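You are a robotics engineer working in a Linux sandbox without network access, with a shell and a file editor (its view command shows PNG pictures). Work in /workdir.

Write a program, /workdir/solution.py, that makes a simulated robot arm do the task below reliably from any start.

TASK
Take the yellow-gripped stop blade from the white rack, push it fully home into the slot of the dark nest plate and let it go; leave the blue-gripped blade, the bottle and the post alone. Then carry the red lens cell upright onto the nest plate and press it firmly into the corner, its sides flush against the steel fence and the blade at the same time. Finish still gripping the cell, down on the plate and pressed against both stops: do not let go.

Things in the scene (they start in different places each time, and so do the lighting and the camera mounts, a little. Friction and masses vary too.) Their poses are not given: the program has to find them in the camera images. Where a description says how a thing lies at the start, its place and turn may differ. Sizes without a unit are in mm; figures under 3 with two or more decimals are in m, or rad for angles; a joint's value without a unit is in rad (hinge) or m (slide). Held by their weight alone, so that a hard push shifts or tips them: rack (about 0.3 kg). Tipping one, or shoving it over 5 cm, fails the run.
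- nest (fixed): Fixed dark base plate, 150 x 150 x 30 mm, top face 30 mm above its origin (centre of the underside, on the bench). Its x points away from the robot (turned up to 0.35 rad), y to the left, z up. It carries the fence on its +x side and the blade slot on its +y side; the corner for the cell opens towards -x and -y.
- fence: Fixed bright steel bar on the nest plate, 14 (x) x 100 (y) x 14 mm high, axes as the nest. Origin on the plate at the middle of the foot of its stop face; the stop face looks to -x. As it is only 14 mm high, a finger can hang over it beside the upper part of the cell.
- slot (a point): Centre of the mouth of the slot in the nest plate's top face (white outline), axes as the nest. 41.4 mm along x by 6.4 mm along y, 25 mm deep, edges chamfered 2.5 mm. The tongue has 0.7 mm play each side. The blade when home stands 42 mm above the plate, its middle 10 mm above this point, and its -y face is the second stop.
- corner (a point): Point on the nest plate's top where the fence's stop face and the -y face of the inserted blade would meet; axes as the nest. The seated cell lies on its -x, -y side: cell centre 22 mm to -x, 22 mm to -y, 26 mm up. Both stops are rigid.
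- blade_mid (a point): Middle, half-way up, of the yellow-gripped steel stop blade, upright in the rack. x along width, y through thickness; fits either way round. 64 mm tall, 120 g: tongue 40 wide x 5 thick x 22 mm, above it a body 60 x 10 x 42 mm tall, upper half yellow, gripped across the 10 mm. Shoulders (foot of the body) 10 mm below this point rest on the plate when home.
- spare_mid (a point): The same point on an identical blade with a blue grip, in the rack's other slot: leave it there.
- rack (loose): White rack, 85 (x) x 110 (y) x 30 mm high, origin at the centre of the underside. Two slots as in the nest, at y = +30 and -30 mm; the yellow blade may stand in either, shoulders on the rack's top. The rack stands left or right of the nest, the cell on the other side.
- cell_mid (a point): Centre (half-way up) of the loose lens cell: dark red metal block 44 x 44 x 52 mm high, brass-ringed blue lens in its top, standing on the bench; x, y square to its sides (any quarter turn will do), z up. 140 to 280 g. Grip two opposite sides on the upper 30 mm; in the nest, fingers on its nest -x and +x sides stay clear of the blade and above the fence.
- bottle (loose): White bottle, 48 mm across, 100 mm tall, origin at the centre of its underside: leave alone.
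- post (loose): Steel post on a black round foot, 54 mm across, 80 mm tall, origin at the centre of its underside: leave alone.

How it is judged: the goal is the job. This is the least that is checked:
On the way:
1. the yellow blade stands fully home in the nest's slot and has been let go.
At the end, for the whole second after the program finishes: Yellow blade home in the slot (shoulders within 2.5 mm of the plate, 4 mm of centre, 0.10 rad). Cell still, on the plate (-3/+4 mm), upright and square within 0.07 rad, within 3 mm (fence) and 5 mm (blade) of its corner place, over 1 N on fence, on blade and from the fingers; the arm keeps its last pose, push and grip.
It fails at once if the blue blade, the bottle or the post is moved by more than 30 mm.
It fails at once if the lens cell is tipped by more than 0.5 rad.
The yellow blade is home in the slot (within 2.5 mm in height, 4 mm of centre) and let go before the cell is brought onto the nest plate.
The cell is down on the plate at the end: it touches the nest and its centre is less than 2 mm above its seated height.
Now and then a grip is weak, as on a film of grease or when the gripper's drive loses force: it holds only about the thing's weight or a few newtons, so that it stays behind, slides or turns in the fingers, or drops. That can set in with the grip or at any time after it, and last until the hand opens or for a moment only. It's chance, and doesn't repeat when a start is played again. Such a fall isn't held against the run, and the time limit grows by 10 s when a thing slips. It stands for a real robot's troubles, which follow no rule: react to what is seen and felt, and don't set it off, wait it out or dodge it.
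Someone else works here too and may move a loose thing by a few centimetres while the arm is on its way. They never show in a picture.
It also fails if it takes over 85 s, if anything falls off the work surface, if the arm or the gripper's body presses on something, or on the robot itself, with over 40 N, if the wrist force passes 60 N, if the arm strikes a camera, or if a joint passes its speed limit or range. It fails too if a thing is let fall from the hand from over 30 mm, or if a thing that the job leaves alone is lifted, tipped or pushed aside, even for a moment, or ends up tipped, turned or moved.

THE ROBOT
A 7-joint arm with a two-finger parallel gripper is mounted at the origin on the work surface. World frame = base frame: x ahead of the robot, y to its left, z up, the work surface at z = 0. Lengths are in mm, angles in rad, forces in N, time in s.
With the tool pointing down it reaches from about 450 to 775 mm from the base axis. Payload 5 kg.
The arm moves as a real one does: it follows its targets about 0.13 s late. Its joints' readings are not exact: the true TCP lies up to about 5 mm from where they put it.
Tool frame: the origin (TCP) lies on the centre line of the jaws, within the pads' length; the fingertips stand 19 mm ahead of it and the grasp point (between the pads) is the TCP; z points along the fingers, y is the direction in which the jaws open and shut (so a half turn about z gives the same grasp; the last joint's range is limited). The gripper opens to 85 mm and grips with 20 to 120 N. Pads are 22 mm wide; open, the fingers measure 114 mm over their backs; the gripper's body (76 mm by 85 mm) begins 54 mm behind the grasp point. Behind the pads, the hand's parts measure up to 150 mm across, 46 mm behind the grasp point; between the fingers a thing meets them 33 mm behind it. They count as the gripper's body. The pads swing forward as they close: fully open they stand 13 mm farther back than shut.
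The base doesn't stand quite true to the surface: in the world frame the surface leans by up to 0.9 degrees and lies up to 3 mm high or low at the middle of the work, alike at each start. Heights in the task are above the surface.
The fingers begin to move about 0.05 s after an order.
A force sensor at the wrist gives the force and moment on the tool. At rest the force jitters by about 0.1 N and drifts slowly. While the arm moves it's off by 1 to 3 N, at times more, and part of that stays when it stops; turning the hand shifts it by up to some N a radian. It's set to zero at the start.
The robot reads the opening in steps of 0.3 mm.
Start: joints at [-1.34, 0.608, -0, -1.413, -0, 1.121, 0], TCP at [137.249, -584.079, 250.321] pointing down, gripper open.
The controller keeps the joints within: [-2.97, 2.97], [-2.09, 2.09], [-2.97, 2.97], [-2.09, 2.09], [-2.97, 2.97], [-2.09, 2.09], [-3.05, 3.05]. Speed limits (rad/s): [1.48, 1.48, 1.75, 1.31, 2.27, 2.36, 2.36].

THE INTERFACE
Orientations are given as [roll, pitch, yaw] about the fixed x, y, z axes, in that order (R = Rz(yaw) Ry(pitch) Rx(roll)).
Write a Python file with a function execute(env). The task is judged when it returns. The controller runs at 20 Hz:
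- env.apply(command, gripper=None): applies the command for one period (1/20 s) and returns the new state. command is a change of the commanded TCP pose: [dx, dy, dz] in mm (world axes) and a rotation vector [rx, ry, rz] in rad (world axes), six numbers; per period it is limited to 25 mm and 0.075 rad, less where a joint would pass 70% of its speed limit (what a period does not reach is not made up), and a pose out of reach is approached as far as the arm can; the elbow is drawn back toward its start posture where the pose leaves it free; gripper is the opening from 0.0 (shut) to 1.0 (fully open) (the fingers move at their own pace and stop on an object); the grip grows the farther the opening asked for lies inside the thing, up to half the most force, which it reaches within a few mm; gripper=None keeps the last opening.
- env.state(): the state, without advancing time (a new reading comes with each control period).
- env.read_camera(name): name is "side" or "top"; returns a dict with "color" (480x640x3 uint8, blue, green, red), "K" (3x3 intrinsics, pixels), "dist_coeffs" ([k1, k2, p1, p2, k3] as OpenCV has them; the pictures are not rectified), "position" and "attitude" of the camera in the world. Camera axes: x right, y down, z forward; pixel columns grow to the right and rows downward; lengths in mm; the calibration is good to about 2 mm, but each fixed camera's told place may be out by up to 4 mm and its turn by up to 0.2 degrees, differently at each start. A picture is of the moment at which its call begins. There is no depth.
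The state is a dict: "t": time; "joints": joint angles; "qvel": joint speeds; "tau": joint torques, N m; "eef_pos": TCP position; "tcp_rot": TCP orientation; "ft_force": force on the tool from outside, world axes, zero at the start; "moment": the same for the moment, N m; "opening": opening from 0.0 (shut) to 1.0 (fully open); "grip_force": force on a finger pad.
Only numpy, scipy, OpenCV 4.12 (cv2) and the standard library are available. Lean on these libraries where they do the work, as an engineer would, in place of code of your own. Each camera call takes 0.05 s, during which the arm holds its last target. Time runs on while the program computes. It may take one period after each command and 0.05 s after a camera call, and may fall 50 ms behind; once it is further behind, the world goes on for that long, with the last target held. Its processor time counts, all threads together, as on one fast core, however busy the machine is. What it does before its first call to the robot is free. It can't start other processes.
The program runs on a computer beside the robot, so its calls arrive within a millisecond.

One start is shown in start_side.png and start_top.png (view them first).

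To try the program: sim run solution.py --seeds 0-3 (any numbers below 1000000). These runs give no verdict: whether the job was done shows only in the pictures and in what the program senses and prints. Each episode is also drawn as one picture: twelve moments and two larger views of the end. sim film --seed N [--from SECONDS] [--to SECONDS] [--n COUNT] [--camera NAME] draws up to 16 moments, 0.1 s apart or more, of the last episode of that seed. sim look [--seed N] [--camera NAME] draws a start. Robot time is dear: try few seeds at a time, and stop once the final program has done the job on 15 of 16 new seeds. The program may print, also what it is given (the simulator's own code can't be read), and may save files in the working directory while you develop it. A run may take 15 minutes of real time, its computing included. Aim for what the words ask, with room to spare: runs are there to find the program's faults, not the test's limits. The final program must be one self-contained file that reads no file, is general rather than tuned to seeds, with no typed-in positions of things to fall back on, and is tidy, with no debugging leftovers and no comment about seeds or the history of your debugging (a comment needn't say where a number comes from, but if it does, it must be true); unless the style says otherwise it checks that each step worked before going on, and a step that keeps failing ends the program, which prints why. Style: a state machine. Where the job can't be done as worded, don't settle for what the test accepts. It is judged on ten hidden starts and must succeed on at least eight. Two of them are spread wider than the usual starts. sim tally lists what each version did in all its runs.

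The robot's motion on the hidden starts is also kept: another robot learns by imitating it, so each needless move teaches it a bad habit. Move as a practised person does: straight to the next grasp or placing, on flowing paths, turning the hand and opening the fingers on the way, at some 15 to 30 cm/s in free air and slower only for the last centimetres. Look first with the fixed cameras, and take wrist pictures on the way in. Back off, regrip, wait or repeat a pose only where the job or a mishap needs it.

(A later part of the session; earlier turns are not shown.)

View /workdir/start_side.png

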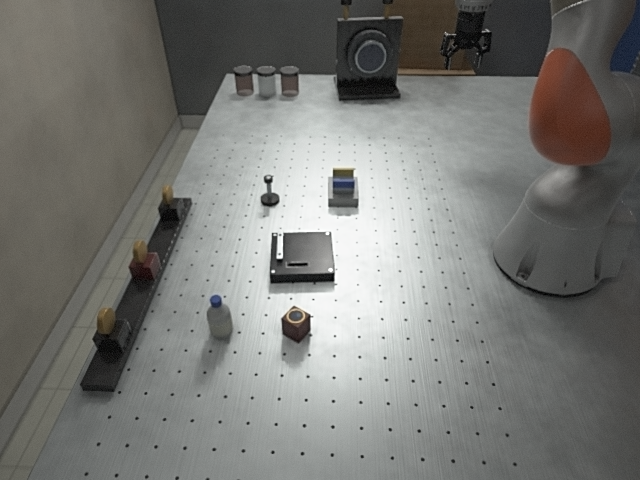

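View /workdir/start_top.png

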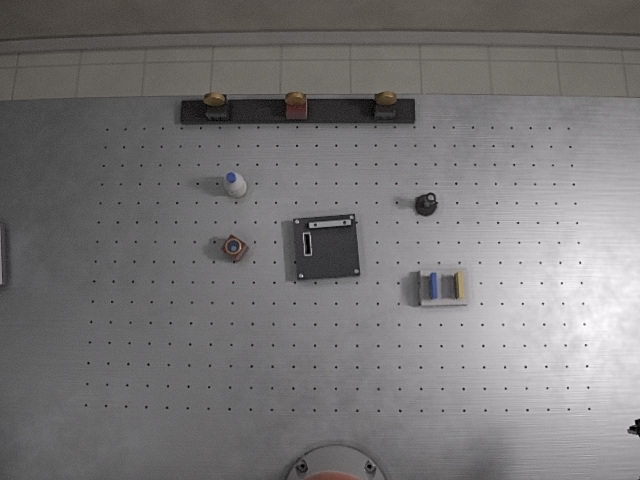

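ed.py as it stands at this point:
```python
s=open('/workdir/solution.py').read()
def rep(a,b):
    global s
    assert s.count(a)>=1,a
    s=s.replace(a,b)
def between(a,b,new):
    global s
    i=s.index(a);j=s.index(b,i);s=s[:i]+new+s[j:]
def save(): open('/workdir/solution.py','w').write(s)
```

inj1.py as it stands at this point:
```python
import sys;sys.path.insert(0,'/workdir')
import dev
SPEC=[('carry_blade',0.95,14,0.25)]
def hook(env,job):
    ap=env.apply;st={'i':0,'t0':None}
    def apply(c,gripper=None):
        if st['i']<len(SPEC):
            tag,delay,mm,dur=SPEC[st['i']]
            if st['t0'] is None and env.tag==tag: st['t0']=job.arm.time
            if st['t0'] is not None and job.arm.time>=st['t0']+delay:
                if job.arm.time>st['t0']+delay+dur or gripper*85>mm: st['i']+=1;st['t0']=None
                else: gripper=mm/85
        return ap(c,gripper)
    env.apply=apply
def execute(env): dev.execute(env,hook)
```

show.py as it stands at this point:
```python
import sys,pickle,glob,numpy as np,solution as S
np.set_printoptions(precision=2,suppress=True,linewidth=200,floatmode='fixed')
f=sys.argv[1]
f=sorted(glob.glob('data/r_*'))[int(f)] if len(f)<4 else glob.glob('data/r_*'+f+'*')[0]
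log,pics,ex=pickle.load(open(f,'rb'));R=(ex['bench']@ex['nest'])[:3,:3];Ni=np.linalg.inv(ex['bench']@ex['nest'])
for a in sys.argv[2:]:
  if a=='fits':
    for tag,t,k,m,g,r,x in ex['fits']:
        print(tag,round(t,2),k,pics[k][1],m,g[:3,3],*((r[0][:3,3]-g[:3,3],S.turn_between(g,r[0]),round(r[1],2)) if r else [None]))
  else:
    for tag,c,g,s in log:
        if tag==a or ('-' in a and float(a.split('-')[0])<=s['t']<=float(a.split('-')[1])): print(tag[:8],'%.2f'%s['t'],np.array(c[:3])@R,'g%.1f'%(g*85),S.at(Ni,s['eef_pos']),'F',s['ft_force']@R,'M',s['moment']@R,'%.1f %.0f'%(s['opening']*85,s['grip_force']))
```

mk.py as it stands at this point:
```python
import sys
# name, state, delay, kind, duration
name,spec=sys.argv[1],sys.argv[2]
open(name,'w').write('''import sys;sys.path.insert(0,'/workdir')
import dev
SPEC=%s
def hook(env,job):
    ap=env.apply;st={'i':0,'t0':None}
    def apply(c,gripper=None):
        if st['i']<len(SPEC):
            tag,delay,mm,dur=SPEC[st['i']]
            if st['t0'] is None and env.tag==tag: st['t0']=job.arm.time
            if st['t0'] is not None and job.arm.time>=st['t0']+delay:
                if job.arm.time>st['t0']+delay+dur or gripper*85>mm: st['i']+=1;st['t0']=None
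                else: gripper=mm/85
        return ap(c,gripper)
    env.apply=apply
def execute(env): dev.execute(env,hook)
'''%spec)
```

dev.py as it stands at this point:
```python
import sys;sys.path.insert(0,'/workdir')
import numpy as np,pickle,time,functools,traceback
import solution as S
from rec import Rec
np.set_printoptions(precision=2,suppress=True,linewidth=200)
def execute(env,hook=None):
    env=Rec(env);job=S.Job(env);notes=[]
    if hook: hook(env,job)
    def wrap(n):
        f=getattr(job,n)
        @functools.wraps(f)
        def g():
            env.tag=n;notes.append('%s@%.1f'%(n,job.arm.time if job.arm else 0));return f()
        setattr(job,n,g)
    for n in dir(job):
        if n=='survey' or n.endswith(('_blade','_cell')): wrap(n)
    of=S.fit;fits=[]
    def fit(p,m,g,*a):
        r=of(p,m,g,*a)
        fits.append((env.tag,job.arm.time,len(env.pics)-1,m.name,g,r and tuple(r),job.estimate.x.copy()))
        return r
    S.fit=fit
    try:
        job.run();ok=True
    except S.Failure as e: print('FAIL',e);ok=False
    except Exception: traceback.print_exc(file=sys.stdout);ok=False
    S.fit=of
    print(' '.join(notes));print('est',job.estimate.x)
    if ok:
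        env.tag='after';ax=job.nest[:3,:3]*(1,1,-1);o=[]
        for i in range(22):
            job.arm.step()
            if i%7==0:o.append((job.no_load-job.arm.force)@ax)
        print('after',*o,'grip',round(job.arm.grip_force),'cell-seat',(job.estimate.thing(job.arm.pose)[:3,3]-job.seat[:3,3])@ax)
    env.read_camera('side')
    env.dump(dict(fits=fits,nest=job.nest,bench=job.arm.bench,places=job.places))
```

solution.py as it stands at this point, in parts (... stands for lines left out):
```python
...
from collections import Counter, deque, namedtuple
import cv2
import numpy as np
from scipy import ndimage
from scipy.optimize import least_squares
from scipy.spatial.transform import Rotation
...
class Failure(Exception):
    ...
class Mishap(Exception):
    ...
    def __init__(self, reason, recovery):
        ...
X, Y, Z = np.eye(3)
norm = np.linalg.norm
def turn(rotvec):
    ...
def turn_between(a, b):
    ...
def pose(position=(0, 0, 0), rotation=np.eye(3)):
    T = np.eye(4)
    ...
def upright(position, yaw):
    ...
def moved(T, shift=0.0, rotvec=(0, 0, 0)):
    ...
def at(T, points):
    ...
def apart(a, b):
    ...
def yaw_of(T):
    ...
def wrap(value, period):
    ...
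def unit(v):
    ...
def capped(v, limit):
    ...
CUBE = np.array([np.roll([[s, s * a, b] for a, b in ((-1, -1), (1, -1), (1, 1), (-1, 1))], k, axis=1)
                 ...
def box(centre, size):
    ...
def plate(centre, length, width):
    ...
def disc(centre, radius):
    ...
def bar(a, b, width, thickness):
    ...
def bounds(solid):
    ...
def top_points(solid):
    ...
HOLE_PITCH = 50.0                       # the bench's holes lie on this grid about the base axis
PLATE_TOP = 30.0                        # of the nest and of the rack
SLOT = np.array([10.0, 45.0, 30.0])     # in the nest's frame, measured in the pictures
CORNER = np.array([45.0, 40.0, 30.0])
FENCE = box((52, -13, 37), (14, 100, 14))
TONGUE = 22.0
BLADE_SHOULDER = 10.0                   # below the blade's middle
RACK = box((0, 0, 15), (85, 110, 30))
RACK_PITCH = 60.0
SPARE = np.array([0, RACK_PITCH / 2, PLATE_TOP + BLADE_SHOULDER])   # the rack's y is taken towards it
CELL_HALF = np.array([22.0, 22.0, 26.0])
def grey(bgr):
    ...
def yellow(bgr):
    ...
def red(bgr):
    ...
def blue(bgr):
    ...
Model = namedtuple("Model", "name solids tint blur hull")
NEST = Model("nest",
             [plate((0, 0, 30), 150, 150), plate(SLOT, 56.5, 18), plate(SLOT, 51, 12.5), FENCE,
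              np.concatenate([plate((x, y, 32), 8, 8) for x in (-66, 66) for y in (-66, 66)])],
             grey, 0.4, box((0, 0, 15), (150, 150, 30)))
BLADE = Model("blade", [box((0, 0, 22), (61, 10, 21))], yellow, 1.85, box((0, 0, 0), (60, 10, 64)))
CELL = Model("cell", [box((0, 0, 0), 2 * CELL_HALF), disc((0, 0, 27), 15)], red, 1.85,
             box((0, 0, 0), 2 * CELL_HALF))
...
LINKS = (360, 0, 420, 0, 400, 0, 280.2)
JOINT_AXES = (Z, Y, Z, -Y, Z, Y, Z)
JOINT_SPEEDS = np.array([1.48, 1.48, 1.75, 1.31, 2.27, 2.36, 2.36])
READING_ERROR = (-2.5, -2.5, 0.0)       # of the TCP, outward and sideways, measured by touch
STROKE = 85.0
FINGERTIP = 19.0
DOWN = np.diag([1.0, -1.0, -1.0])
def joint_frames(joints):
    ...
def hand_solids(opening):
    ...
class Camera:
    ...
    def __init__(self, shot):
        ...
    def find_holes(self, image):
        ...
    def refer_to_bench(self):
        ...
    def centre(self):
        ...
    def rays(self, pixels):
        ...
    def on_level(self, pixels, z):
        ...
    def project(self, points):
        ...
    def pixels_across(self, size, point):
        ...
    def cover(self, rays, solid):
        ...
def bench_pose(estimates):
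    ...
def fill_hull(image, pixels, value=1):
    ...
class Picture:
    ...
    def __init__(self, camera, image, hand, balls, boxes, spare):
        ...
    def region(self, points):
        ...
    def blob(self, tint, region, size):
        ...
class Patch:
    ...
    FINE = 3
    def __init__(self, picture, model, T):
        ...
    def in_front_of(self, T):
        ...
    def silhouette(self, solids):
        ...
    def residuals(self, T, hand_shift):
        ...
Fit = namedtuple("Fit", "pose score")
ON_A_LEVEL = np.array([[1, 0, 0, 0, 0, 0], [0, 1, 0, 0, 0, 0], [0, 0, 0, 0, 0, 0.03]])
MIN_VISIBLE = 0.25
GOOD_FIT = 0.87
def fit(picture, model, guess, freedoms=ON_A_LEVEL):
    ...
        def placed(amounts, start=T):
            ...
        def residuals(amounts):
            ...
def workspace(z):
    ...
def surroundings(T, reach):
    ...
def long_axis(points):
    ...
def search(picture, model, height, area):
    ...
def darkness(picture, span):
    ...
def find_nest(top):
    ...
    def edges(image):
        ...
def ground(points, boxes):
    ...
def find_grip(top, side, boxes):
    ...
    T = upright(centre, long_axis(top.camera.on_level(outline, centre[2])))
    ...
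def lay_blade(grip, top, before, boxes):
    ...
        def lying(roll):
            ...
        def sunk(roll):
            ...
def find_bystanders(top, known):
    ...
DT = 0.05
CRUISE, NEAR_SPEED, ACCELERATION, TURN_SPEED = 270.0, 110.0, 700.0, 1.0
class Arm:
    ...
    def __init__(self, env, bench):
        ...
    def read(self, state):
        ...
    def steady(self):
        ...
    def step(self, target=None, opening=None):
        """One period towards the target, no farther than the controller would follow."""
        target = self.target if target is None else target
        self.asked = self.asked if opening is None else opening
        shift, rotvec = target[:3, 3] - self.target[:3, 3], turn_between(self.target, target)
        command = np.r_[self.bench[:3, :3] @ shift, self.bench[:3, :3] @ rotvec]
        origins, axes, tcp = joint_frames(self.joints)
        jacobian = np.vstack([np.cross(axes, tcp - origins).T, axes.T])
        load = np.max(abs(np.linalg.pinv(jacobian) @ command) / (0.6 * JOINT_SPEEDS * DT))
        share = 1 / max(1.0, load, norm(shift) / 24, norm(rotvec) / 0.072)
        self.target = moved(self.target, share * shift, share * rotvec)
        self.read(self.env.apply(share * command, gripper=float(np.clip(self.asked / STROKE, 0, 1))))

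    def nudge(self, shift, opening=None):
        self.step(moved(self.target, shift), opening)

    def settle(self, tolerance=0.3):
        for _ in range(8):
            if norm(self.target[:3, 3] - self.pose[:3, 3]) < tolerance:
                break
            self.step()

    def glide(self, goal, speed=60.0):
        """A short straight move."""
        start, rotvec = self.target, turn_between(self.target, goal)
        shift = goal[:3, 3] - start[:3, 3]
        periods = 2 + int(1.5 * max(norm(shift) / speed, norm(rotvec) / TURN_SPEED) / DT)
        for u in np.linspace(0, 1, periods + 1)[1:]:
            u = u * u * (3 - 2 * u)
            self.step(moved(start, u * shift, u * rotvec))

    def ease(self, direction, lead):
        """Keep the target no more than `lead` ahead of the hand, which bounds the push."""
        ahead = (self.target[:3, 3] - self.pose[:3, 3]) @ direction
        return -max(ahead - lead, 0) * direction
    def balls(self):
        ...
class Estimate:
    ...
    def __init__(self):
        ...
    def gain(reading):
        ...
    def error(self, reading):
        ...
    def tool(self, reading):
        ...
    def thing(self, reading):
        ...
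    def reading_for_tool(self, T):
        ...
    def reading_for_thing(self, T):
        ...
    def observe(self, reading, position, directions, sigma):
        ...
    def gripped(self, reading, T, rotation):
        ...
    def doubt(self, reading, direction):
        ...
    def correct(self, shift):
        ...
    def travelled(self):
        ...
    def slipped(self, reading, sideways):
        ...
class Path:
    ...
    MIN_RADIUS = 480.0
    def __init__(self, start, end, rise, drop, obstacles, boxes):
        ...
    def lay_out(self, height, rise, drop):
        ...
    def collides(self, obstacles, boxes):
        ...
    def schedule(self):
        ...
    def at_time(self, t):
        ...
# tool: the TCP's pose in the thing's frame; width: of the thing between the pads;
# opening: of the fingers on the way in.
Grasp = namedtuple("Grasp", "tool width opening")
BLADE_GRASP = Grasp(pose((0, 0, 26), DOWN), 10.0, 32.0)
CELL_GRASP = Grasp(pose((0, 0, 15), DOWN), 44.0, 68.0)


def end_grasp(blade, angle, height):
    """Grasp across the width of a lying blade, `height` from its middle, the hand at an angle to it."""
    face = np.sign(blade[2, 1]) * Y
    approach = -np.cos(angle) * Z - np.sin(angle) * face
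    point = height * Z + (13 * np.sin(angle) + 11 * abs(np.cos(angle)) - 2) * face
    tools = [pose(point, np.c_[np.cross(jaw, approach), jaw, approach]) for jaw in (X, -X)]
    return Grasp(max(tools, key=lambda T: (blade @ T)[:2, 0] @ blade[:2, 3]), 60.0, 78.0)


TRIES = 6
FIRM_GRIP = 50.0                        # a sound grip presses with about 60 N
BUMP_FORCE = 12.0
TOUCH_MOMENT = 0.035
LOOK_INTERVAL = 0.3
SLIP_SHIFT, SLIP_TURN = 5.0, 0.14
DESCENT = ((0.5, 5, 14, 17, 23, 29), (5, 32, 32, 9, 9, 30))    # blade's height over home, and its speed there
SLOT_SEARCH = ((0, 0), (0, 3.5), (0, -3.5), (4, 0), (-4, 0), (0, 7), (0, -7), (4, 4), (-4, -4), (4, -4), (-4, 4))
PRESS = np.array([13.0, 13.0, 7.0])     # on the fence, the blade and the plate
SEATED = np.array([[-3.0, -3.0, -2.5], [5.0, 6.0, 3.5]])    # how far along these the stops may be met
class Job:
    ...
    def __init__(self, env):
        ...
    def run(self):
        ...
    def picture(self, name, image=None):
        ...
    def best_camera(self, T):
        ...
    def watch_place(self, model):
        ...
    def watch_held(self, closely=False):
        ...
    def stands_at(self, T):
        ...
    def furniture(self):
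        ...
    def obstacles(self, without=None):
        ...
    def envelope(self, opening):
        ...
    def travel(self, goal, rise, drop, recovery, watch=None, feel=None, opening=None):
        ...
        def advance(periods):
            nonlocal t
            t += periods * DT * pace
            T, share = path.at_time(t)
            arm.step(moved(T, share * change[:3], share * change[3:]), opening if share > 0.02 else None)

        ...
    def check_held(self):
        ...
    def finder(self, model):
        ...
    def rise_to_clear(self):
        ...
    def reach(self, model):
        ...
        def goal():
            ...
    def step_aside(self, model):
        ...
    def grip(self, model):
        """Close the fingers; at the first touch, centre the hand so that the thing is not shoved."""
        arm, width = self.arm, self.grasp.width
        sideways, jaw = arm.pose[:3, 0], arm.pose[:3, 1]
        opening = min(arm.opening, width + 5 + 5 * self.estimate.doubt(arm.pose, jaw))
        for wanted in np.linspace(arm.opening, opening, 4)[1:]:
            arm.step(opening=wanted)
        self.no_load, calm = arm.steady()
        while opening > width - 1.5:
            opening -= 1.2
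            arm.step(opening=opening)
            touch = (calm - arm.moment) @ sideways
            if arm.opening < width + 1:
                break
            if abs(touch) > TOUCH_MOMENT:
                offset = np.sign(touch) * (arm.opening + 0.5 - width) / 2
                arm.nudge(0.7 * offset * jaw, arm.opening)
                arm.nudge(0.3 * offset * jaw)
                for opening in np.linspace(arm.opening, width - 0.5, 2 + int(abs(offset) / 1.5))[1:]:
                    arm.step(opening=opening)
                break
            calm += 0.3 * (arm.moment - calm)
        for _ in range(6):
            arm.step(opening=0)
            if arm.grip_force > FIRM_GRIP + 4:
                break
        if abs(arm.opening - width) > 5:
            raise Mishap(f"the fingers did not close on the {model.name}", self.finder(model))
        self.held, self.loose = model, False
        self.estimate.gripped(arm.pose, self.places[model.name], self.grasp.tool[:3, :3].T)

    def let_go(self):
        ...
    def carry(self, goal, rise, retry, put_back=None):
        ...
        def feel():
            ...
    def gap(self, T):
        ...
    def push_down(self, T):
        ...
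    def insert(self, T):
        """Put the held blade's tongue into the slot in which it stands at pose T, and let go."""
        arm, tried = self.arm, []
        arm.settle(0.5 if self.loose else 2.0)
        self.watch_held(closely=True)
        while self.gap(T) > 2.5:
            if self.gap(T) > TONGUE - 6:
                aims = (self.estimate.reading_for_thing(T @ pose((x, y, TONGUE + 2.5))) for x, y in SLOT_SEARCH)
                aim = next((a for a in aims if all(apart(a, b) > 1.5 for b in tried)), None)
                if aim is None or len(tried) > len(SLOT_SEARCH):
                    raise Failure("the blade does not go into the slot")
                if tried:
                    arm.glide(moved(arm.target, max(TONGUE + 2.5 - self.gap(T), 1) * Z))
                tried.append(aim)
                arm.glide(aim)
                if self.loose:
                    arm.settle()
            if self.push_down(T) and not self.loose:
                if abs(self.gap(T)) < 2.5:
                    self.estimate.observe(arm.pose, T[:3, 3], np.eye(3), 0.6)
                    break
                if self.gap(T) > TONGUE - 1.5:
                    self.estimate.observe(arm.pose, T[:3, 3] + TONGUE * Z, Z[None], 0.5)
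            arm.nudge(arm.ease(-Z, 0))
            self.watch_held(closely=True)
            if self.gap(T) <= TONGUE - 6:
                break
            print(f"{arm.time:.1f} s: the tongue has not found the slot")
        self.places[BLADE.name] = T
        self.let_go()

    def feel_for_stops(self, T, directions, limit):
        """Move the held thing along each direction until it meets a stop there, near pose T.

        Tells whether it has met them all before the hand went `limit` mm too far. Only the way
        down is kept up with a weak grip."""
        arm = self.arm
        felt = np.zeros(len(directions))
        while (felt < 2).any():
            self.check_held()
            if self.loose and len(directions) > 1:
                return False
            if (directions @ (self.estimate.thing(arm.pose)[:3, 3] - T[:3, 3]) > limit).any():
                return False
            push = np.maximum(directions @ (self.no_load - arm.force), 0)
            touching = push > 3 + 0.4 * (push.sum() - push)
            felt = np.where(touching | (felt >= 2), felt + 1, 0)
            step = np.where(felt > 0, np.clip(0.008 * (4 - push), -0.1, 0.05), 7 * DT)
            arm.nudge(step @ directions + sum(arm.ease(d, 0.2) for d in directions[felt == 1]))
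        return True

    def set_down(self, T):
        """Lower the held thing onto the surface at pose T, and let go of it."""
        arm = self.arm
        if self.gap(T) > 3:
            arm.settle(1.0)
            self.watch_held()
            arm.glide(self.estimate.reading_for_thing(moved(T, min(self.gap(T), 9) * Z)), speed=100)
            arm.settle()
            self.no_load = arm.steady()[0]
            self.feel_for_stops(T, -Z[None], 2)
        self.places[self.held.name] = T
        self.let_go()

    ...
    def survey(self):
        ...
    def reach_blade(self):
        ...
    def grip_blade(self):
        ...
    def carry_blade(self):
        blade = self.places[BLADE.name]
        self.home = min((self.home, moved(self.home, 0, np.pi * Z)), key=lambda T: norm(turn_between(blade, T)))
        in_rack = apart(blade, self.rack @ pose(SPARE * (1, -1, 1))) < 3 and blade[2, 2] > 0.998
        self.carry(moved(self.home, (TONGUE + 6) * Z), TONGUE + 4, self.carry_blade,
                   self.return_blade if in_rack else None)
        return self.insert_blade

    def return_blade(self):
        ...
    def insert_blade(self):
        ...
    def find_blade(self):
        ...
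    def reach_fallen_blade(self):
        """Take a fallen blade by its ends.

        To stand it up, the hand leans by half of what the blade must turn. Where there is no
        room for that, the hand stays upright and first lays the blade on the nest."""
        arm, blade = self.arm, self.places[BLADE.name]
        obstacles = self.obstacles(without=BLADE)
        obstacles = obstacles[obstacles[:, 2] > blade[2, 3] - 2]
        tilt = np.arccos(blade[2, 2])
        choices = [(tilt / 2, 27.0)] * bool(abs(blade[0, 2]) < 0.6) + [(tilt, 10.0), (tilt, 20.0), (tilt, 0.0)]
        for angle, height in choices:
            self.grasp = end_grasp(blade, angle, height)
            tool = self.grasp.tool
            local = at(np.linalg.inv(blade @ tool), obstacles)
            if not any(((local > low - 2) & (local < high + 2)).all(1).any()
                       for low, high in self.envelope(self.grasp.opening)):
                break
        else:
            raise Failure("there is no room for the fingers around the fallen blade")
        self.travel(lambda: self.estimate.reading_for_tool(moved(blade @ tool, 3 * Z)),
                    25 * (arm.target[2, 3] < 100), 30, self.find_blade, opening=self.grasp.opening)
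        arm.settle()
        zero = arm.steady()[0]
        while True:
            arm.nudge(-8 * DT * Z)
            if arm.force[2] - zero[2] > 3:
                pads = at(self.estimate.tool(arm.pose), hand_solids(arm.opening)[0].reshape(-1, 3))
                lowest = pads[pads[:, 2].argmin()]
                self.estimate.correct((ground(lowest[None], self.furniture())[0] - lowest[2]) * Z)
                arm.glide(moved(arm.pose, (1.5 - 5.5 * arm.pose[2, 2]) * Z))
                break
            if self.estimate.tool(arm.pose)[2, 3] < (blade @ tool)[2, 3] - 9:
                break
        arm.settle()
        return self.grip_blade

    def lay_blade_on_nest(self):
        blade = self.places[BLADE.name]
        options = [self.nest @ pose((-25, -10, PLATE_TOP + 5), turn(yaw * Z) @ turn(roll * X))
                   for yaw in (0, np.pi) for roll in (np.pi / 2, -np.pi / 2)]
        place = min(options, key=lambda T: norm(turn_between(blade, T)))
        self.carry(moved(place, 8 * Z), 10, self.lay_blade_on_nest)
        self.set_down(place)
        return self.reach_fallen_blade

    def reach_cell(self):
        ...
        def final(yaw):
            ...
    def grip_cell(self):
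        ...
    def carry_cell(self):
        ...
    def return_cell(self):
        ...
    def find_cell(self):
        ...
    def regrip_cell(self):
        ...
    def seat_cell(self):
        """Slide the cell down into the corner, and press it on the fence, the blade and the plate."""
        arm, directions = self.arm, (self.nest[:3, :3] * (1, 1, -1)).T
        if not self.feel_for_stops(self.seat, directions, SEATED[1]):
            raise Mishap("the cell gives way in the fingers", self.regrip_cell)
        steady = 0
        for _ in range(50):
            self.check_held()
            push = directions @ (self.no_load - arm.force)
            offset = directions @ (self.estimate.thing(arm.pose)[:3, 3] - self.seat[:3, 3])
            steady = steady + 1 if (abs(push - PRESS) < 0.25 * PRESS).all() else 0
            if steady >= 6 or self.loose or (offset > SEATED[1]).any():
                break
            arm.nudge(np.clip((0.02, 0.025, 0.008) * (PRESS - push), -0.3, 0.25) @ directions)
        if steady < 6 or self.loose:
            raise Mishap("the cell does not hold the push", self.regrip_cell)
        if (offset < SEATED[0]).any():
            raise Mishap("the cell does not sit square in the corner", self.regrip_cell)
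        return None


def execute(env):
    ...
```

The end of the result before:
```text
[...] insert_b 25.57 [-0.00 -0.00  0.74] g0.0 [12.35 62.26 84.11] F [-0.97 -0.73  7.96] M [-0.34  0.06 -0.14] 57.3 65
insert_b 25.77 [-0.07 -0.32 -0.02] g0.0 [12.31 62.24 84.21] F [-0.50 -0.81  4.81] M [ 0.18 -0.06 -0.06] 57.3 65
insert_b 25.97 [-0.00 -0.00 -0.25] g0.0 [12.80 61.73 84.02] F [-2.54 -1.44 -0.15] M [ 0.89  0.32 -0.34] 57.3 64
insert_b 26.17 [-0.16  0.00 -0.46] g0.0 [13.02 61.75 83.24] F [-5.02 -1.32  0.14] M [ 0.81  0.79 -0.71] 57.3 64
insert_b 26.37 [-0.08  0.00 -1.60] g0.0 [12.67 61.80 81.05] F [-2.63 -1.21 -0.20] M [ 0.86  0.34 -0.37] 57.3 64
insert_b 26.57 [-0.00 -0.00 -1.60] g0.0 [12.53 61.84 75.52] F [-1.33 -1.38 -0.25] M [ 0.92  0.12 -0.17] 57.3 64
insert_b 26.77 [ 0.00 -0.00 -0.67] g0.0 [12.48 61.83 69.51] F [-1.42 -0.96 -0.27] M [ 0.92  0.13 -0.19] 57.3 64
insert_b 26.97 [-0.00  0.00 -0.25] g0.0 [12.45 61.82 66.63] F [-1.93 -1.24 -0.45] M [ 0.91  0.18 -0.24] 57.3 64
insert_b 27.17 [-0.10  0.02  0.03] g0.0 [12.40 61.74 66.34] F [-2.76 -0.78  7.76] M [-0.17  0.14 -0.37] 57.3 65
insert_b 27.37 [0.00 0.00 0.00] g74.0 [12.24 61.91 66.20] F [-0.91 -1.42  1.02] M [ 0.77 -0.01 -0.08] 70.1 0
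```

```bash
cd /workdir; python3 - <<'E'
from ed import *
rep('''"""One period towards the target, no farther than the controller would follow."""''','''"""One period towards the target, as far as the joints' speeds allow; returns the share made."""''')
rep('''gripper=float(np.clip(self.asked / STROKE, 0, 1))))
''','''gripper=float(np.clip(self.asked / STROKE, 0, 1))))
        return share
''')
rep('''            t += periods * DT * pace
            T, share = path.at_time(t)
            arm.step(moved(T, share * change[:3], share * change[3:]), opening if share > 0.02 else None)
''','''            T, across = path.at_time(t + periods * DT * pace)
            made = arm.step(moved(T, across * change[:3], across * change[3:]), opening if across > 0.02 else None)
            t += made * periods * DT * pace
''')
between("    def settle(","    def glide",'''    def settle(self, tolerance=0.3):
        """Wait for the hand to reach its target; make up what the controller has left out."""
        for _ in range(2):
            for _ in range(9):
                if norm(self.target[:3, 3] - self.pose[:3, 3]) < tolerance:
                    return
                self.step()
            if norm(self.target[:3, 3] - self.pose[:3, 3]) < 1.5:
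                return
            wanted, self.target = self.target, self.pose
            self.glide(wanted)
        raise Failure("the arm does not reach its target")

''')
rep("def end_grasp(blade, angle, height):","def end_grasp(blade, angle, height, hand):")
rep('''    return Grasp(max(tools, key=lambda T: (blade @ T)[:2, 0] @ blade[:2, 3]), 60.0, 78.0)''','''    bearing = np.arctan2(blade[1, 3], blade[0, 3])

    def effort(tool):
        wound_up = abs(wrap(yaw_of(blade @ tool) - bearing, 2 * np.pi)) > 2.0
        return norm(turn_between(hand, blade @ tool)) + 10 * wound_up

    return Grasp(min(tools, key=effort), 60.0, 78.0)''')
rep("end_grasp(blade, angle, height)\n","end_grasp(blade, angle, height, arm.target)\n")
rep("        self.carry(moved(self.home, (TONGUE + 6) * Z), TONGUE + 4, self.carry_blade,","        rise = TONGUE + 4 if self.grasp is BLADE_GRASP else 60\n        self.carry(moved(self.home, (TONGUE + 6) * Z), rise, self.carry_blade,")
save()
d=open('dev.py').read()
d=d.replace("n.endswith(('_blade','_cell'))","n.endswith(('_blade','_cell','_nest'))")
d=d.replace("    S.fit=of\n","    except BaseException:\n        print(' '.join(notes));env.dump(dict(fits=fits,nest=job.nest,bench=job.arm.bench,places=job.places));raise\n    S.fit=of\n")
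d=d.replace("    of=S.fit;fits=[]","""    of=S.fit;fits=[];ap=env.apply;done=[]
    def apply(c,gripper=None):
        s=ap(c,gripper)
        if np.linalg.norm(s['ft_force'])>38 and not done:
            done.append(1);print('HIGH',s['t'],' '.join(notes));env.dump(dict(fits=fits,nest=job.nest,bench=job.arm.bench,places=job.places))
        return s
    env.apply=apply""")
open('dev.py','w').write(d)
E
sim run inj1.py --seeds 12,3
```

```text
seed 12: stopped at 18.87 s: the force at the wrist passed 60 N (18.87 s, 0.13 s of it while the program computed)
  peaks (forces smoothed over 0.04 s; joint_speed as a share of its limit): {'wrist_N': 60.26, 'joint_speed': 0.54}
  printed:
    5.3 s, carry_blade: the blade has left the fingers
    HIGH 14.5833 survey@0.0 reach_blade@0.1 grip_blade@2.9 carry_blade@3.7 find_blade@5.3 reach_fallen_blade@7.1 grip_blade@10.8 lay_blade_on_nest@11.7
    REC /workdir/data/r_1799223089345344054.pkl
    survey@0.0 reach_blade@0.1 grip_blade@2.9 carry_blade@3.7 find_blade@5.3 reach_fallen_blade@7.1 grip_blade@10.8 lay_blade_on_nest@11.7 reach_fallen_blade@14.8 grip_blade@18.7
    REC /workdir/data/r_1799223092235190982.pkl
seed 3: stopped at 19.17 s: the force at the wrist passed 60 N (19.17 s, 0.12 s of it while the program computed)
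  peaks (forces smoothed over 0.04 s; joint_speed as a share of its limit): {'wrist_N': 60.16, 'joint_speed': 0.55}; upsets: ['cell was moved 25 mm at 16.4 s']
  printed:
    5.3 s, carry_blade: the blade has left the fingers
    HIGH 14.7667 survey@0.0 reach_blade@0.1 grip_blade@2.9 carry_blade@3.8 find_blade@5.3 reach_fallen_blade@7.1 grip_blade@11.1 lay_blade_on_nest@12.0
    REC /workdir/data/r_1799223088731141571.pkl
    survey@0.0 reach_blade@0.1 grip_blade@2.9 carry_blade@3.8 find_blade@5.3 reach_fallen_blade@7.1 grip_blade@11.1 lay_blade_on_nest@12.0 reach_fallen_blade@15.0 grip_blade@19.0
    REC /workdir/data/r_1799223091901190612.pkl
seed 3 drawn, picture: /workdir/pics/film_38_3.png
seed 12 drawn, picture: /workdir/pics/film_38_12.png
2 run
```

```bash
cd /workdir; python3 show.py 092235 10.2-11.9 14.3-14.9 17.7-19 | cut -c1-150; python3 show.py 091901 14.5-15.0 18.5-19.2 | cut -c1-150
```

```text
reach_fa 10.23 [-0.00  0.00 -0.40] g78.0 [  49.04 -124.27   11.22] F [-0.30  0.22 -0.28] M [-0.01  0.00  0.00] 78.0 0
reach_fa 10.28 [-0.00  0.00 -0.40] g78.0 [  49.04 -124.27   10.82] F [-0.52  0.45 -0.77] M [-0.02  0.01  0.00] 78.0 0
reach_fa 10.33 [-0.00  0.00 -0.40] g78.0 [  49.10 -124.27   10.47] F [-3.02  1.05 14.03] M [0.21 0.01 0.06] 78.0 7
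reach_fa 10.38 [ 0.00 -0.00  0.59] g78.0 [  49.22 -124.26   10.32] F [-7.37  1.47 27.65] M [0.39 0.35 0.09] 78.0 14
reach_fa 10.43 [ 0.01 -0.00  1.48] g78.0 [  49.22 -124.27   10.38] F [-7.48  1.11 23.55] M [0.31 0.52 0.07] 78.0 12
reach_fa 10.48 [ 0.01 -0.00  1.93] g78.0 [  49.05 -124.27   10.72] F [-0.63 -0.13 -1.02] M [-0.00 -0.01 -0.00] 78.0 0
reach_fa 10.53 [ 0.01 -0.00  1.93] g78.0 [  49.02 -124.26   11.62] F [-0.63  0.03 -0.21] M [ 0.01 -0.02 -0.01] 78.0 0
reach_fa 10.58 [ 0.01 -0.00  1.48] g78.0 [  49.03 -124.25   13.07] F [-0.26 -0.09 -0.22] M [ 0.00 -0.00 -0.00] 78.0 0
reach_fa 10.63 [ 0.00 -0.00  0.59] g78.0 [  49.06 -124.27   14.65] F [-0.66  0.03  0.25] M [-0.01 -0.02  0.00] 78.0 0
reach_fa 10.68 [0.00 0.00 0.00] g78.0 [  49.11 -124.27   15.94] F [-0.38 -0.02  0.81] M [-0.00 -0.03  0.01] 78.0 0
reach_fa 10.73 [0.00 0.00 0.00] g78.0 [  49.14 -124.27   16.73] F [-0.65 -0.35  0.54] M [ 0.01 -0.03 -0.02] 78.0 0
reach_fa 10.78 [0.00 0.00 0.00] g78.0 [  49.13 -124.27   17.13] F [-0.69 -0.32  0.43] M [ 0.02 -0.03 -0.02] 78.0 0
reach_fa 10.83 [0.00 0.00 0.00] g78.0 [  49.12 -124.28   17.32] F [-0.40 -0.16  0.30] M [ 0.01 -0.02 -0.02] 78.0 0
grip_bla 10.88 [0.00 0.00 0.00] g77.0 [  49.11 -124.27   17.40] F [-0.64 -0.64  0.04] M [ 0.02 -0.04 -0.03] 78.0 0
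grip_bla 10.93 [0.00 0.00 0.00] g75.9 [  49.10 -124.27   17.43] F [-0.66 -0.46  0.12] M [ 0.02 -0.04 -0.02] 77.2 0
grip_bla 10.98 [0.00 0.00 0.00] g74.9 [  49.11 -124.27   17.45] F [-0.81 -0.60  0.24] M [ 0.03 -0.04 -0.02] 76.0 0
grip_bla 11.03 [0.00 0.00 0.00] g73.7 [  49.11 -124.27   17.46] F [-0.77 -0.62  0.20] M [ 0.03 -0.03 -0.03] 74.8 0
grip_bla 11.08 [0.00 0.00 0.00] g72.5 [  49.09 -124.27   17.46] F [-0.83 -0.58  0.03] M [ 0.02 -0.02 -0.02] 73.6 0
grip_bla 11.13 [0.00 0.00 0.00] g71.3 [  49.10 -124.27   17.46] F [-0.70 -0.41  0.19] M [ 0.02 -0.04 -0.03] 72.4 0
grip_bla 11.18 [0.00 0.00 0.00] g70.1 [  49.10 -124.27   17.46] F [-0.74 -0.61  0.09] M [ 0.02 -0.03 -0.03] 71.2 0
grip_bla 11.23 [0.00 0.00 0.00] g68.9 [  49.09 -124.27   17.46] F [-0.82 -0.50  0.05] M [ 0.03 -0.03 -0.02] 70.1 0
grip_bla 11.28 [0.00 0.00 0.00] g67.7 [  49.09 -124.27   17.46] F [-0.77 -0.62  0.11] M [ 0.03 -0.04 -0.01] 68.9 0
grip_bla 11.33 [0.00 0.00 0.00] g66.5 [  49.09 -124.27   17.46] F [-0.86 -0.50  0.02] M [ 0.03 -0.04 -0.03] 67.7 0
grip_bla 11.38 [0.00 0.00 0.00] g65.3 [  49.10 -124.27   17.47] F [-0.85 -0.45  0.10] M [ 0.02 -0.03 -0.02] 66.5 0
grip_bla 11.43 [0.00 0.00 0.00] g64.1 [  49.10 -124.26   17.47] F [-0.63 -0.54  0.20] M [ 0.03 -0.04 -0.03] 65.3 0
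grip_bla 11.48 [0.00 0.00 0.00] g62.9 [  49.09 -124.26   17.46] F [-0.65 -0.50 -0.03] M [ 0.04 -0.03 -0.03] 64.1 0
grip_bla 11.53 [0.00 0.00 0.00] g61.7 [  49.10 -124.27   17.47] F [-0.71 -0.51  0.03] M [ 0.03 -0.02 -0.02] 63.0 0
grip_bla 11.58 [0.00 0.00 0.00] g60.5 [  49.10 -124.27   17.46] F [-0.85 -0.53  0.11] M [ 0.03 -0.04 -0.02] 61.8 0
grip_bla 11.63 [0.00 0.00 0.00] g59.3 [  49.09 -124.27   17.46] F [-0.79 -0.53  0.23] M [ 0.02 -0.04 -0.03] 60.6 0
grip_bla 11.68 [0.00 0.00 0.00] g0.0 [  49.11 -124.27   17.52] F [-2.09 -0.04  5.59] M [ 0.05  0.18 -0.01] 59.4 10
grip_bla 11.73 [0.00 0.00 0.00] g0.0 [  49.22 -124.29   17.86] F [-6.78  0.58 24.87] M [ 0.20  1.17 -0.02] 57.9 59
lay_blad 11.78 [ 0.00 -0.00  1.30] g0.0 [  49.22 -124.29   17.91] F [-5.11  0.29 20.91] M [ 0.13  0.88 -0.02] 57.9 59
lay_blad 11.83 [-0.00  0.00  2.24] g0.0 [  49.16 -124.29   18.17] F [-0.38 -0.60 -1.83] M [ 0.02 -0.08 -0.01] 57.9 64
lay_blad 11.88 [-0.00 -0.00  4.33] g0.0 [  49.06 -124.26   19.09] F [-0.79  0.10 -2.48] M [ 0.00 -0.03 -0.01] 57.9 64
lay_blad 14.33 [ 0.00  0.00 -0.35] g0.0 [-22.75   2.65  48.74] F [-0.72  0.18 -0.90] M [-0.00 -0.05 -0.01] 57.9 64
lay_blad 14.38 [ 0.00  0.00 -0.35] g0.0 [-22.76   2.65  48.39] F [-0.52  0.37 -0.74] M [-0.01 -0.04 -0.00] 57.9 64
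lay_blad 14.43 [ 0.00  0.00 -0.35] g0.0 [-22.75   2.64  48.05] F [-0.32  0.04 -0.90] M [ 0.00 -0.03 -0.01] 57.9 64
lay_blad 14.48 [ 0.00  0.00 -0.35] g0.0 [-22.75   2.65  47.69] F [-0.41 -0.16 -0.75] M [ 0.01 -0.04 -0.01] 57.9 64
lay_blad 14.53 [ 0.00  0.00 -0.35] g0.0 [-22.73   2.64  47.48] F [-5.31 -0.91 27.71] M [-0.15  1.06  0.00] 57.9 67
lay_blad 14.58 [0.00 0.00 0.84] g0.0 [-22.70   2.65  47.39] F [-8.79 -1.16 42.09] M [-0.26  1.74  0.01] 57.9 69
lay_blad 14.63 [0.00 0.00 0.10] g0.0 [-22.72   2.64  47.46] F [-7.17 -1.09 30.20] M [-0.21  1.40  0.01] 57.9 68
lay_blad 14.68 [0.00 0.00 0.00] g74.0 [-22.75   2.65  47.53] F [-5.14 -0.74 18.94] M [-0.15  0.99  0.02] 57.9 67
lay_blad 14.73 [0.00 0.00 0.00] g74.0 [-22.68   2.65  47.47] F [-0.70 -0.17  0.22] M [-0.00 -0.00 -0.00] 63.6 0
lay_blad 14.78 [0.00 0.00 0.00] g74.0 [-22.70   2.65  47.45] F [-0.50 -0.17  0.32] M [-0.01 -0.03  0.01] 70.7 0
reach_fa 14.83 [0.00 0.00 1.28] g74.0 [-22.72   2.65  47.49] F [-0.33  0.10  0.11] M [ 0.01 -0.02 -0.00] 73.9 0
reach_fa 14.88 [-0.00 -0.00  2.25] g74.0 [-22.76   2.65  47.89] F [-0.66  0.04 -0.25] M [-0.01 -0.02  0.00] 73.9 0
reach_fa 17.73 [-0.00 -0.00 -0.40] g78.0 [-22.84  19.79  47.95] F [-0.63 -0.35 -0.11] M [ 0.78 -0.03  0.00] 78.0 0
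reach_fa 17.78 [-0.00 -0.00 -0.40] g78.0 [-22.84  19.80  47.55] F [-0.92 -0.08  0.19] M [ 0.79 -0.02  0.01] 78.0 0
reach_fa 17.83 [-0.00 -0.00 -0.40] g78.0 [-22.83  19.80  47.15] F [-1.00 -0.30 -0.06] M [ 0.79 -0.03  0.02] 78.0 0
reach_fa 17.88 [-0.00 -0.00 -0.40] g78.0 [-22.83  19.80  46.75] F [-0.84 -0.31  0.34] M [ 0.80 -0.05  0.02] 78.0 0
reach_fa 17.93 [-0.00 -0.00 -0.40] g78.0 [-22.84  19.80  46.35] F [-0.74 -0.08  0.55] M [ 0.80 -0.03  0.02] 78.0 0
reach_fa 17.98 [-0.00 -0.00 -0.40] g78.0 [-22.84  19.80  45.95] F [-0.72  0.06  0.61] M [ 0.79 -0.03  0.03] 78.0 0
reach_fa 18.03 [-0.00 -0.00 -0.40] g78.0 [-22.83  19.80  45.56] F [-0.78 -0.05  0.32] M [ 0.79 -0.03  0.02] 78.0 0
reach_fa 18.08 [-0.00 -0.00 -0.40] g78.0 [-22.84  19.80  45.15] F [-1.00  0.12  0.20] M [ 0.78 -0.04  0.02] 78.0 0
reach_fa 18.13 [-0.00 -0.00 -0.40] g78.0 [-22.83  19.80  44.75] F [-0.77 -0.19 -0.03] M [ 0.80 -0.04  0.02] 78.0 0
reach_fa 18.18 [-0.00 -0.00 -0.40] g78.0 [-22.84  19.80  44.35] F [-0.67 -0.05  0.02] M [ 0.79 -0.03  0.02] 78.0 0
reach_fa 18.23 [-0.00 -0.00 -0.40] g78.0 [-22.83  19.79  43.95] F [-0.72  0.24  0.23] M [ 0.78 -0.03  0.03] 78.0 0
reach_fa 18.28 [-0.00 -0.00 -0.40] g78.0 [-22.83  19.80  43.55] F [-0.85  0.41  0.14] M [ 0.78 -0.03  0.02] 78.0 0
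reach_fa 18.33 [-0.00 -0.00 -0.40] g78.0 [-22.84  19.79  43.15] F [-0.56  0.27  0.23] M [ 0.79 -0.04  0.03] 78.0 0
reach_fa 18.38 [-0.00 -0.00 -0.40] g78.0 [-22.83  19.80  42.75] F [-0.51 -0.01  0.36] M [ 0.79 -0.03  0.01] 78.0 0
reach_fa 18.43 [0.00 0.00 0.00] g78.0 [-22.83  19.81  42.36] F [-0.62 -0.02  0.42] M [ 0.79 -0.04  0.01] 78.0 0
reach_fa 18.48 [0.00 0.00 0.00] g78.0 [-22.81  19.76  42.17] F [-1.22  1.88  7.81] M [ 0.02 -0.26  0.02] 78.0 4
reach_fa 18.53 [0.00 0.00 0.00] g78.0 [-22.78  19.77  42.13] F [-2.00  2.33  9.77] M [-0.19 -0.28 -0.04] 78.0 5
reach_fa 18.58 [0.00 0.00 0.00] g78.0 [-22.78  19.76  42.10] F [-2.15  2.41 10.75] M [-0.30 -0.28 -0.06] 78.0 5
reach_fa 18.63 [0.00 0.00 0.00] g78.0 [-22.77  19.76  42.10] F [-2.20  2.54 11.03] M [-0.33 -0.26 -0.09] 78.0 5
reach_fa 18.68 [0.00 0.00 0.00] g78.0 [-22.77  19.76  42.09] F [-2.06  2.41 11.32] M [-0.35 -0.28 -0.09] 78.0 6
grip_bla 18.73 [0.00 0.00 0.00] g75.5 [-22.77  19.76  42.09] F [-2.19  2.52 11.40] M [-0.36 -0.28 -0.09] 78.0 6
grip_bla 18.78 [0.00 0.00 0.00] g73.0 [-22.35  20.02  42.38] F [ 3.90 10.40 29.19] M [-1.76 -1.04  1.02] 76.0 14
grip_bla 18.83 [0.00 0.00 0.00] g70.5 [-21.89  20.31  42.75] F [ 4.46 15.95 45.30] M [-3.01 -1.00  1.05] 73.6 21
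lay_blad 14.52 [ 0.00  0.00 -0.35] g0.0 [-22.49   2.46  46.90] F [-0.31 -0.09 -1.62] M [ 0.01 -0.00 -0.00] 57.6 64
lay_blad 14.57 [ 0.00  0.00 -0.35] g0.0 [-22.48   2.46  46.56] F [-0.32 -0.21 -1.73] M [ 0.02  0.00 -0.01] 57.6 64
lay_blad 14.62 [ 0.00  0.00 -0.35] g0.0 [-22.49   2.45  46.20] F [-0.33 -0.24 -1.67] M [0.01 0.01 0.00] 57.6 64
lay_blad 14.67 [ 0.00  0.00 -0.35] g0.0 [-22.48   2.46  45.86] F [-0.30 -0.03 -0.66] M [ 0.01  0.04 -0.00] 57.6 64
lay_blad 14.72 [ 0.00  0.00 -0.35] g0.0 [-22.45   2.46  45.67] F [-5.91 -0.02 27.50] M [-0.03  1.19 -0.00] 57.9 67
lay_blad 14.77 [-0.00  0.00  0.88] g0.0 [-22.42   2.46  45.58] F [-9.06 -0.39 41.07] M [-0.07  1.85 -0.01] 57.9 69
lay_blad 14.82 [-0.00 -0.00  0.10] g0.0 [-22.44   2.46  45.66] F [-7.38 -0.34 28.86] M [-0.05  1.51  0.00] 57.9 68
lay_blad 14.87 [0.00 0.00 0.00] g74.0 [-22.40   2.46  45.74] F [-4.03 -0.33 16.37] M [-0.01  0.85 -0.01] 57.6 66
lay_blad 14.92 [0.00 0.00 0.00] g74.0 [-22.39   2.46  45.66] F [-0.98 -0.24 -0.70] M [0.02 0.02 0.00] 63.6 0
lay_blad 14.97 [0.00 0.00 0.00] g74.0 [-22.43   2.45  45.64] F [-0.67  0.09 -0.55] M [0.02 0.02 0.00] 70.7 0
reach_fa 18.52 [ 0.00  0.00 -0.40] g78.0 [-22.55  19.58  40.71] F [ 0.45 -0.99 -0.32] M [ 0.81 -0.00  0.01] 78.0 0
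reach_fa 18.57 [ 0.00  0.00 -0.40] g78.0 [-22.55  19.58  40.31] F [ 0.34 -0.24  1.20] M [ 0.56 -0.08  0.02] 78.0 1
reach_fa 18.62 [0.00 0.00 0.00] g78.0 [-22.51  19.53  40.07] F [-0.54  2.68 11.29] M [-0.43 -0.34 -0.00] 78.0 6
reach_fa 18.67 [0.00 0.00 0.00] g78.0 [-22.47  19.52  39.97] F [-2.07  4.79 17.21] M [-0.96 -0.24 -0.16] 78.0 9
reach_fa 18.72 [0.00 0.00 0.00] g78.0 [-22.46  19.52  39.94] F [-2.70  5.34 19.67] M [-1.17 -0.18 -0.22] 78.0 10
reach_fa 18.77 [0.00 0.00 0.00] g78.0 [-22.46  19.51  39.92] F [-2.93  5.77 20.76] M [-1.27 -0.15 -0.25] 78.0 11
reach_fa 18.82 [0.00 0.00 0.00] g78.0 [-22.45  19.52  39.91] F [-2.96  5.69 20.96] M [-1.33 -0.13 -0.26] 78.0 11
reach_fa 18.87 [0.00 0.00 0.00] g78.0 [-22.45  19.52  39.92] F [-3.02  5.75 21.38] M [-1.35 -0.12 -0.25] 78.0 11
reach_fa 18.92 [0.00 0.00 0.00] g78.0 [-22.44  19.52  39.92] F [-3.07  5.79 21.59] M [-1.37 -0.12 -0.25] 78.0 11
reach_fa 18.97 [0.00 0.00 0.00] g78.0 [-22.45  19.51  39.92] F [-2.97  6.03 21.57] M [-1.37 -0.12 -0.25] 78.0 11
reach_fa 19.02 [0.00 0.00 0.00] g78.0 [-22.44  19.52  39.92] F [-2.97  6.00 21.59] M [-1.38 -0.12 -0.26] 78.0 11
grip_bla 19.07 [0.00 0.00 0.00] g75.5 [-22.44  19.52  39.92] F [-2.89  5.88 21.38] M [-1.39 -0.13 -0.25] 78.0 11
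grip_bla 19.12 [0.00 0.00 0.00] g73.0 [-22.05  19.78  40.21] F [ 1.21 14.09 40.47] M [-2.81 -0.65  0.68] 76.0 20
grip_bla 19.17 [0.00 0.00 0.00] g70.5 [-21.51  20.08  40.58] F [ 6.00 20.48 55.92] M [-3.98 -1.15  1.46] 73.9 28
```

```bash
cd /workdir; python3 - <<'E'
from ed import *
rep("point = height * Z + (13 * np.sin(angle) + 11 * abs(np.cos(angle)) - 2) * face","point = height * Z + 12.5 * face")
rep("moved(blade @ tool, 3 * Z)","moved(blade @ tool, 0 * Z)")
rep("moved(blade @ tool, 0 * Z)","blade @ tool")
between("        arm.settle()\n        zero = arm.steady()[0]\n        while True","    def lay_blade_on_nest",'''        self.feel_for_ground()
        return self.grip_blade

''')
rep("    def set_down(",'''    def feel_for_ground(self):
        """Touch down with the open fingertips, and rise by what they swing forward in closing."""
        arm = self.arm
        arm.settle()
        zero, start = arm.steady()[0], arm.target
        while arm.force[2] - zero[2] < 3:
            if arm.target[2, 3] < start[2, 3] - 12:
                break
            arm.nudge(-7 * DT * Z)
        else:
            pad = at(self.estimate.tool(arm.pose), hand_solids(arm.opening)[0].reshape(-1, 3))
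            tip = pad[pad[:, 2].argmin()]
            self.estimate.correct((ground(tip[None], self.furniture())[0] - tip[2]) * Z)
            start = moved(arm.target, (arm.pose[2, 3] - arm.target[2, 3] + 2 - 4.5 * arm.pose[2, 2]) * Z)
        arm.step(start)
        arm.settle()

    def set_down(''')
rep("def feel_for_stops(self, T, directions, limit):","def feel_for_stops(self, T, directions, limit, speed):")
rep("-0.1, 0.05), 7 * DT)","-0.1, 0.05), speed * DT)")
rep("self.feel_for_stops(T, -Z[None], 2)","self.feel_for_stops(T, -Z[None], 2, 4.5)")
rep("directions, SEATED[1]):","directions, SEATED[1], 7.0):")
rep("min(self.gap(T), 9) * Z","min(self.gap(T), 7 if self.loose else 3) * Z")
rep('''            touch = (calm - arm.moment) @ sideways
''','''            if norm(arm.force - self.no_load) > BUMP_FORCE:
                arm.nudge(3 * Z, self.grasp.opening)
                raise Mishap("a finger is caught on something", self.finder(model))
            touch = (calm - arm.moment) @ sideways
''')
rep('''            if norm(arm.force - self.no_load) > BUMP_FORCE:
                arm.nudge''','''            if arm.opening > width + 1 and norm(arm.force - self.no_load) > BUMP_FORCE:
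                arm.nudge''')
save()
E
python3 mk.py inj2.py "[('carry_cell',1.0,52,0.25)]"; sim run inj1.py --seeds 12,3;  sim run inj2.py --seeds 9,12
```

```text
seed 12: ran (37.79 s, 0.14 s of it while the program computed)
  peaks (forces smoothed over 0.04 s; joint_speed as a share of its limit): {'wrist_N': 28.54, 'joint_speed': 0.69}
  printed:
    5.3 s, carry_blade: the blade has left the fingers
    survey@0.0 reach_blade@0.1 grip_blade@2.9 carry_blade@3.7 find_blade@5.3 reach_fallen_blade@7.1 grip_blade@10.5 lay_blade_on_nest@11.4 reach_fallen_blade@14.1 grip_blade@17.6 carry_blade@18.3 insert_blade@20.9 reach_cell@25.3 grip_cell@29.6 carry_cell@30.4 seat_cell@33.5
    est [-0.11  0.02  1.72 -2.49 -2.4  -0.11  0.17  0.   15.13]
    after [12.47 12.79  7.65] [12.64 13.01  7.89] [12.5  12.93  7.89] [12.5  12.82  7.8 ] grip 62 cell-seat [ 0.4   0.96 -0.61]
    REC /workdir/data/r_1799223149134665361.pkl
seed 3: ran (36.02 s, 0.12 s of it while the program computed)
  peaks (forces smoothed over 0.04 s; joint_speed as a share of its limit): {'wrist_N': 32.6, 'joint_speed': 0.69}; upsets: ['cell was moved 25 mm at 15.7 s']
  printed:
    5.3 s, carry_blade: the blade has left the fingers
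    survey@0.0 reach_blade@0.1 grip_blade@2.9 carry_blade@3.8 find_blade@5.3 reach_fallen_blade@7.1 grip_blade@11.0 lay_blade_on_nest@11.9 reach_fallen_blade@14.3 grip_blade@17.7 carry_blade@18.4 insert_blade@21.0 reach_cell@24.2 grip_cell@28.0 carry_cell@28.8 seat_cell@31.7
    est [-0.12  0.01  3.61 -2.55 -2.42 -0.11  0.19  0.   15.14]
    after [12.48 13.44  7.29] [12.63 13.77  7.69] [12.54 13.65  7.62] [12.75 13.71  7.9 ] grip 62 cell-seat [0.43 1.59 0.55]
    REC /workdir/data/r_1799223148085114853.pkl
seed 3 drawn, picture: /workdir/pics/film_40_3.png
seed 12 drawn, picture: /workdir/pics/film_40_12.png
2 run
seed 9: stopped at 24.34 s: the force at the wrist passed 60 N (24.34 s, 0.14 s of it while the program computed)
  peaks (forces smoothed over 0.04 s; joint_speed as a share of its limit): {'wrist_N': 60.49, 'joint_speed': 0.57}; upsets: ['cell was moved 22 mm at 1.8 s']
  printed:
    6.0 s, carry_blade: the grip on the blade is weak
    19.4 s, carry_cell: the cell has left the fingers
    survey@0.0 reach_blade@0.1 grip_blade@4.8 carry_blade@5.6 return_blade@6.0 reach_blade@8.8 grip_blade@9.0 carry_blade@9.6 insert_blade@11.7 reach_cell@13.9 grip_cell@17.0 carry_cell@17.8 find_cell@19.4 reach_cell@21.7
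    REC /workdir/data/r_1799223191642233717.pkl
seed 12: ran (45.2 s, 0.15 s of it while the program computed)
  peaks (forces smoothed over 0.04 s; joint_speed as a share of its limit): {'wrist_N': 24.47, 'joint_speed': 0.43}
  printed:
    13.6 s, carry_cell: the cell has left the fingers
    19.0 s, grip_cell: the fingers did not close on the cell
    24.6 s, grip_cell: the fingers did not close on the cell
    30.1 s, grip_cell: the fingers did not close on the cell
    35.7 s, grip_cell: the fingers did not close on the cell
    41.4 s, grip_cell: the fingers did not close on the cell
    FAIL reach_cell keeps failing
    survey@0.0 reach_blade@0.1 grip_blade@2.9 carry_blade@3.8 insert_blade@5.7 reach_cell@8.2 grip_cell@11.2 carry_cell@11.9 find_cell@13.6 reach_cell@15.6 grip_cell@18.4 find_cell@19.0 reach_cell@21.4 grip_cell@23.9 find_cell@24.6 reach_cell@27.1 grip_cell@29.4 find_cell@30.1 reach_cell@32.6 grip_cell@35.0 find_cell@35.7 reach_cell@38.1 grip_cell@40.5 find_cell@41.4
    est [-0.1  -0.    0.14 -2.47 -2.32 -0.06  0.08 -0.   50.18]
    REC /workdir/data/r_1799223201472052561.pkl
seed 9 drawn, picture: /workdir/pics/film_42_9.png
seed 12 drawn, picture: /workdir/pics/film_42_12.png
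2 run
```

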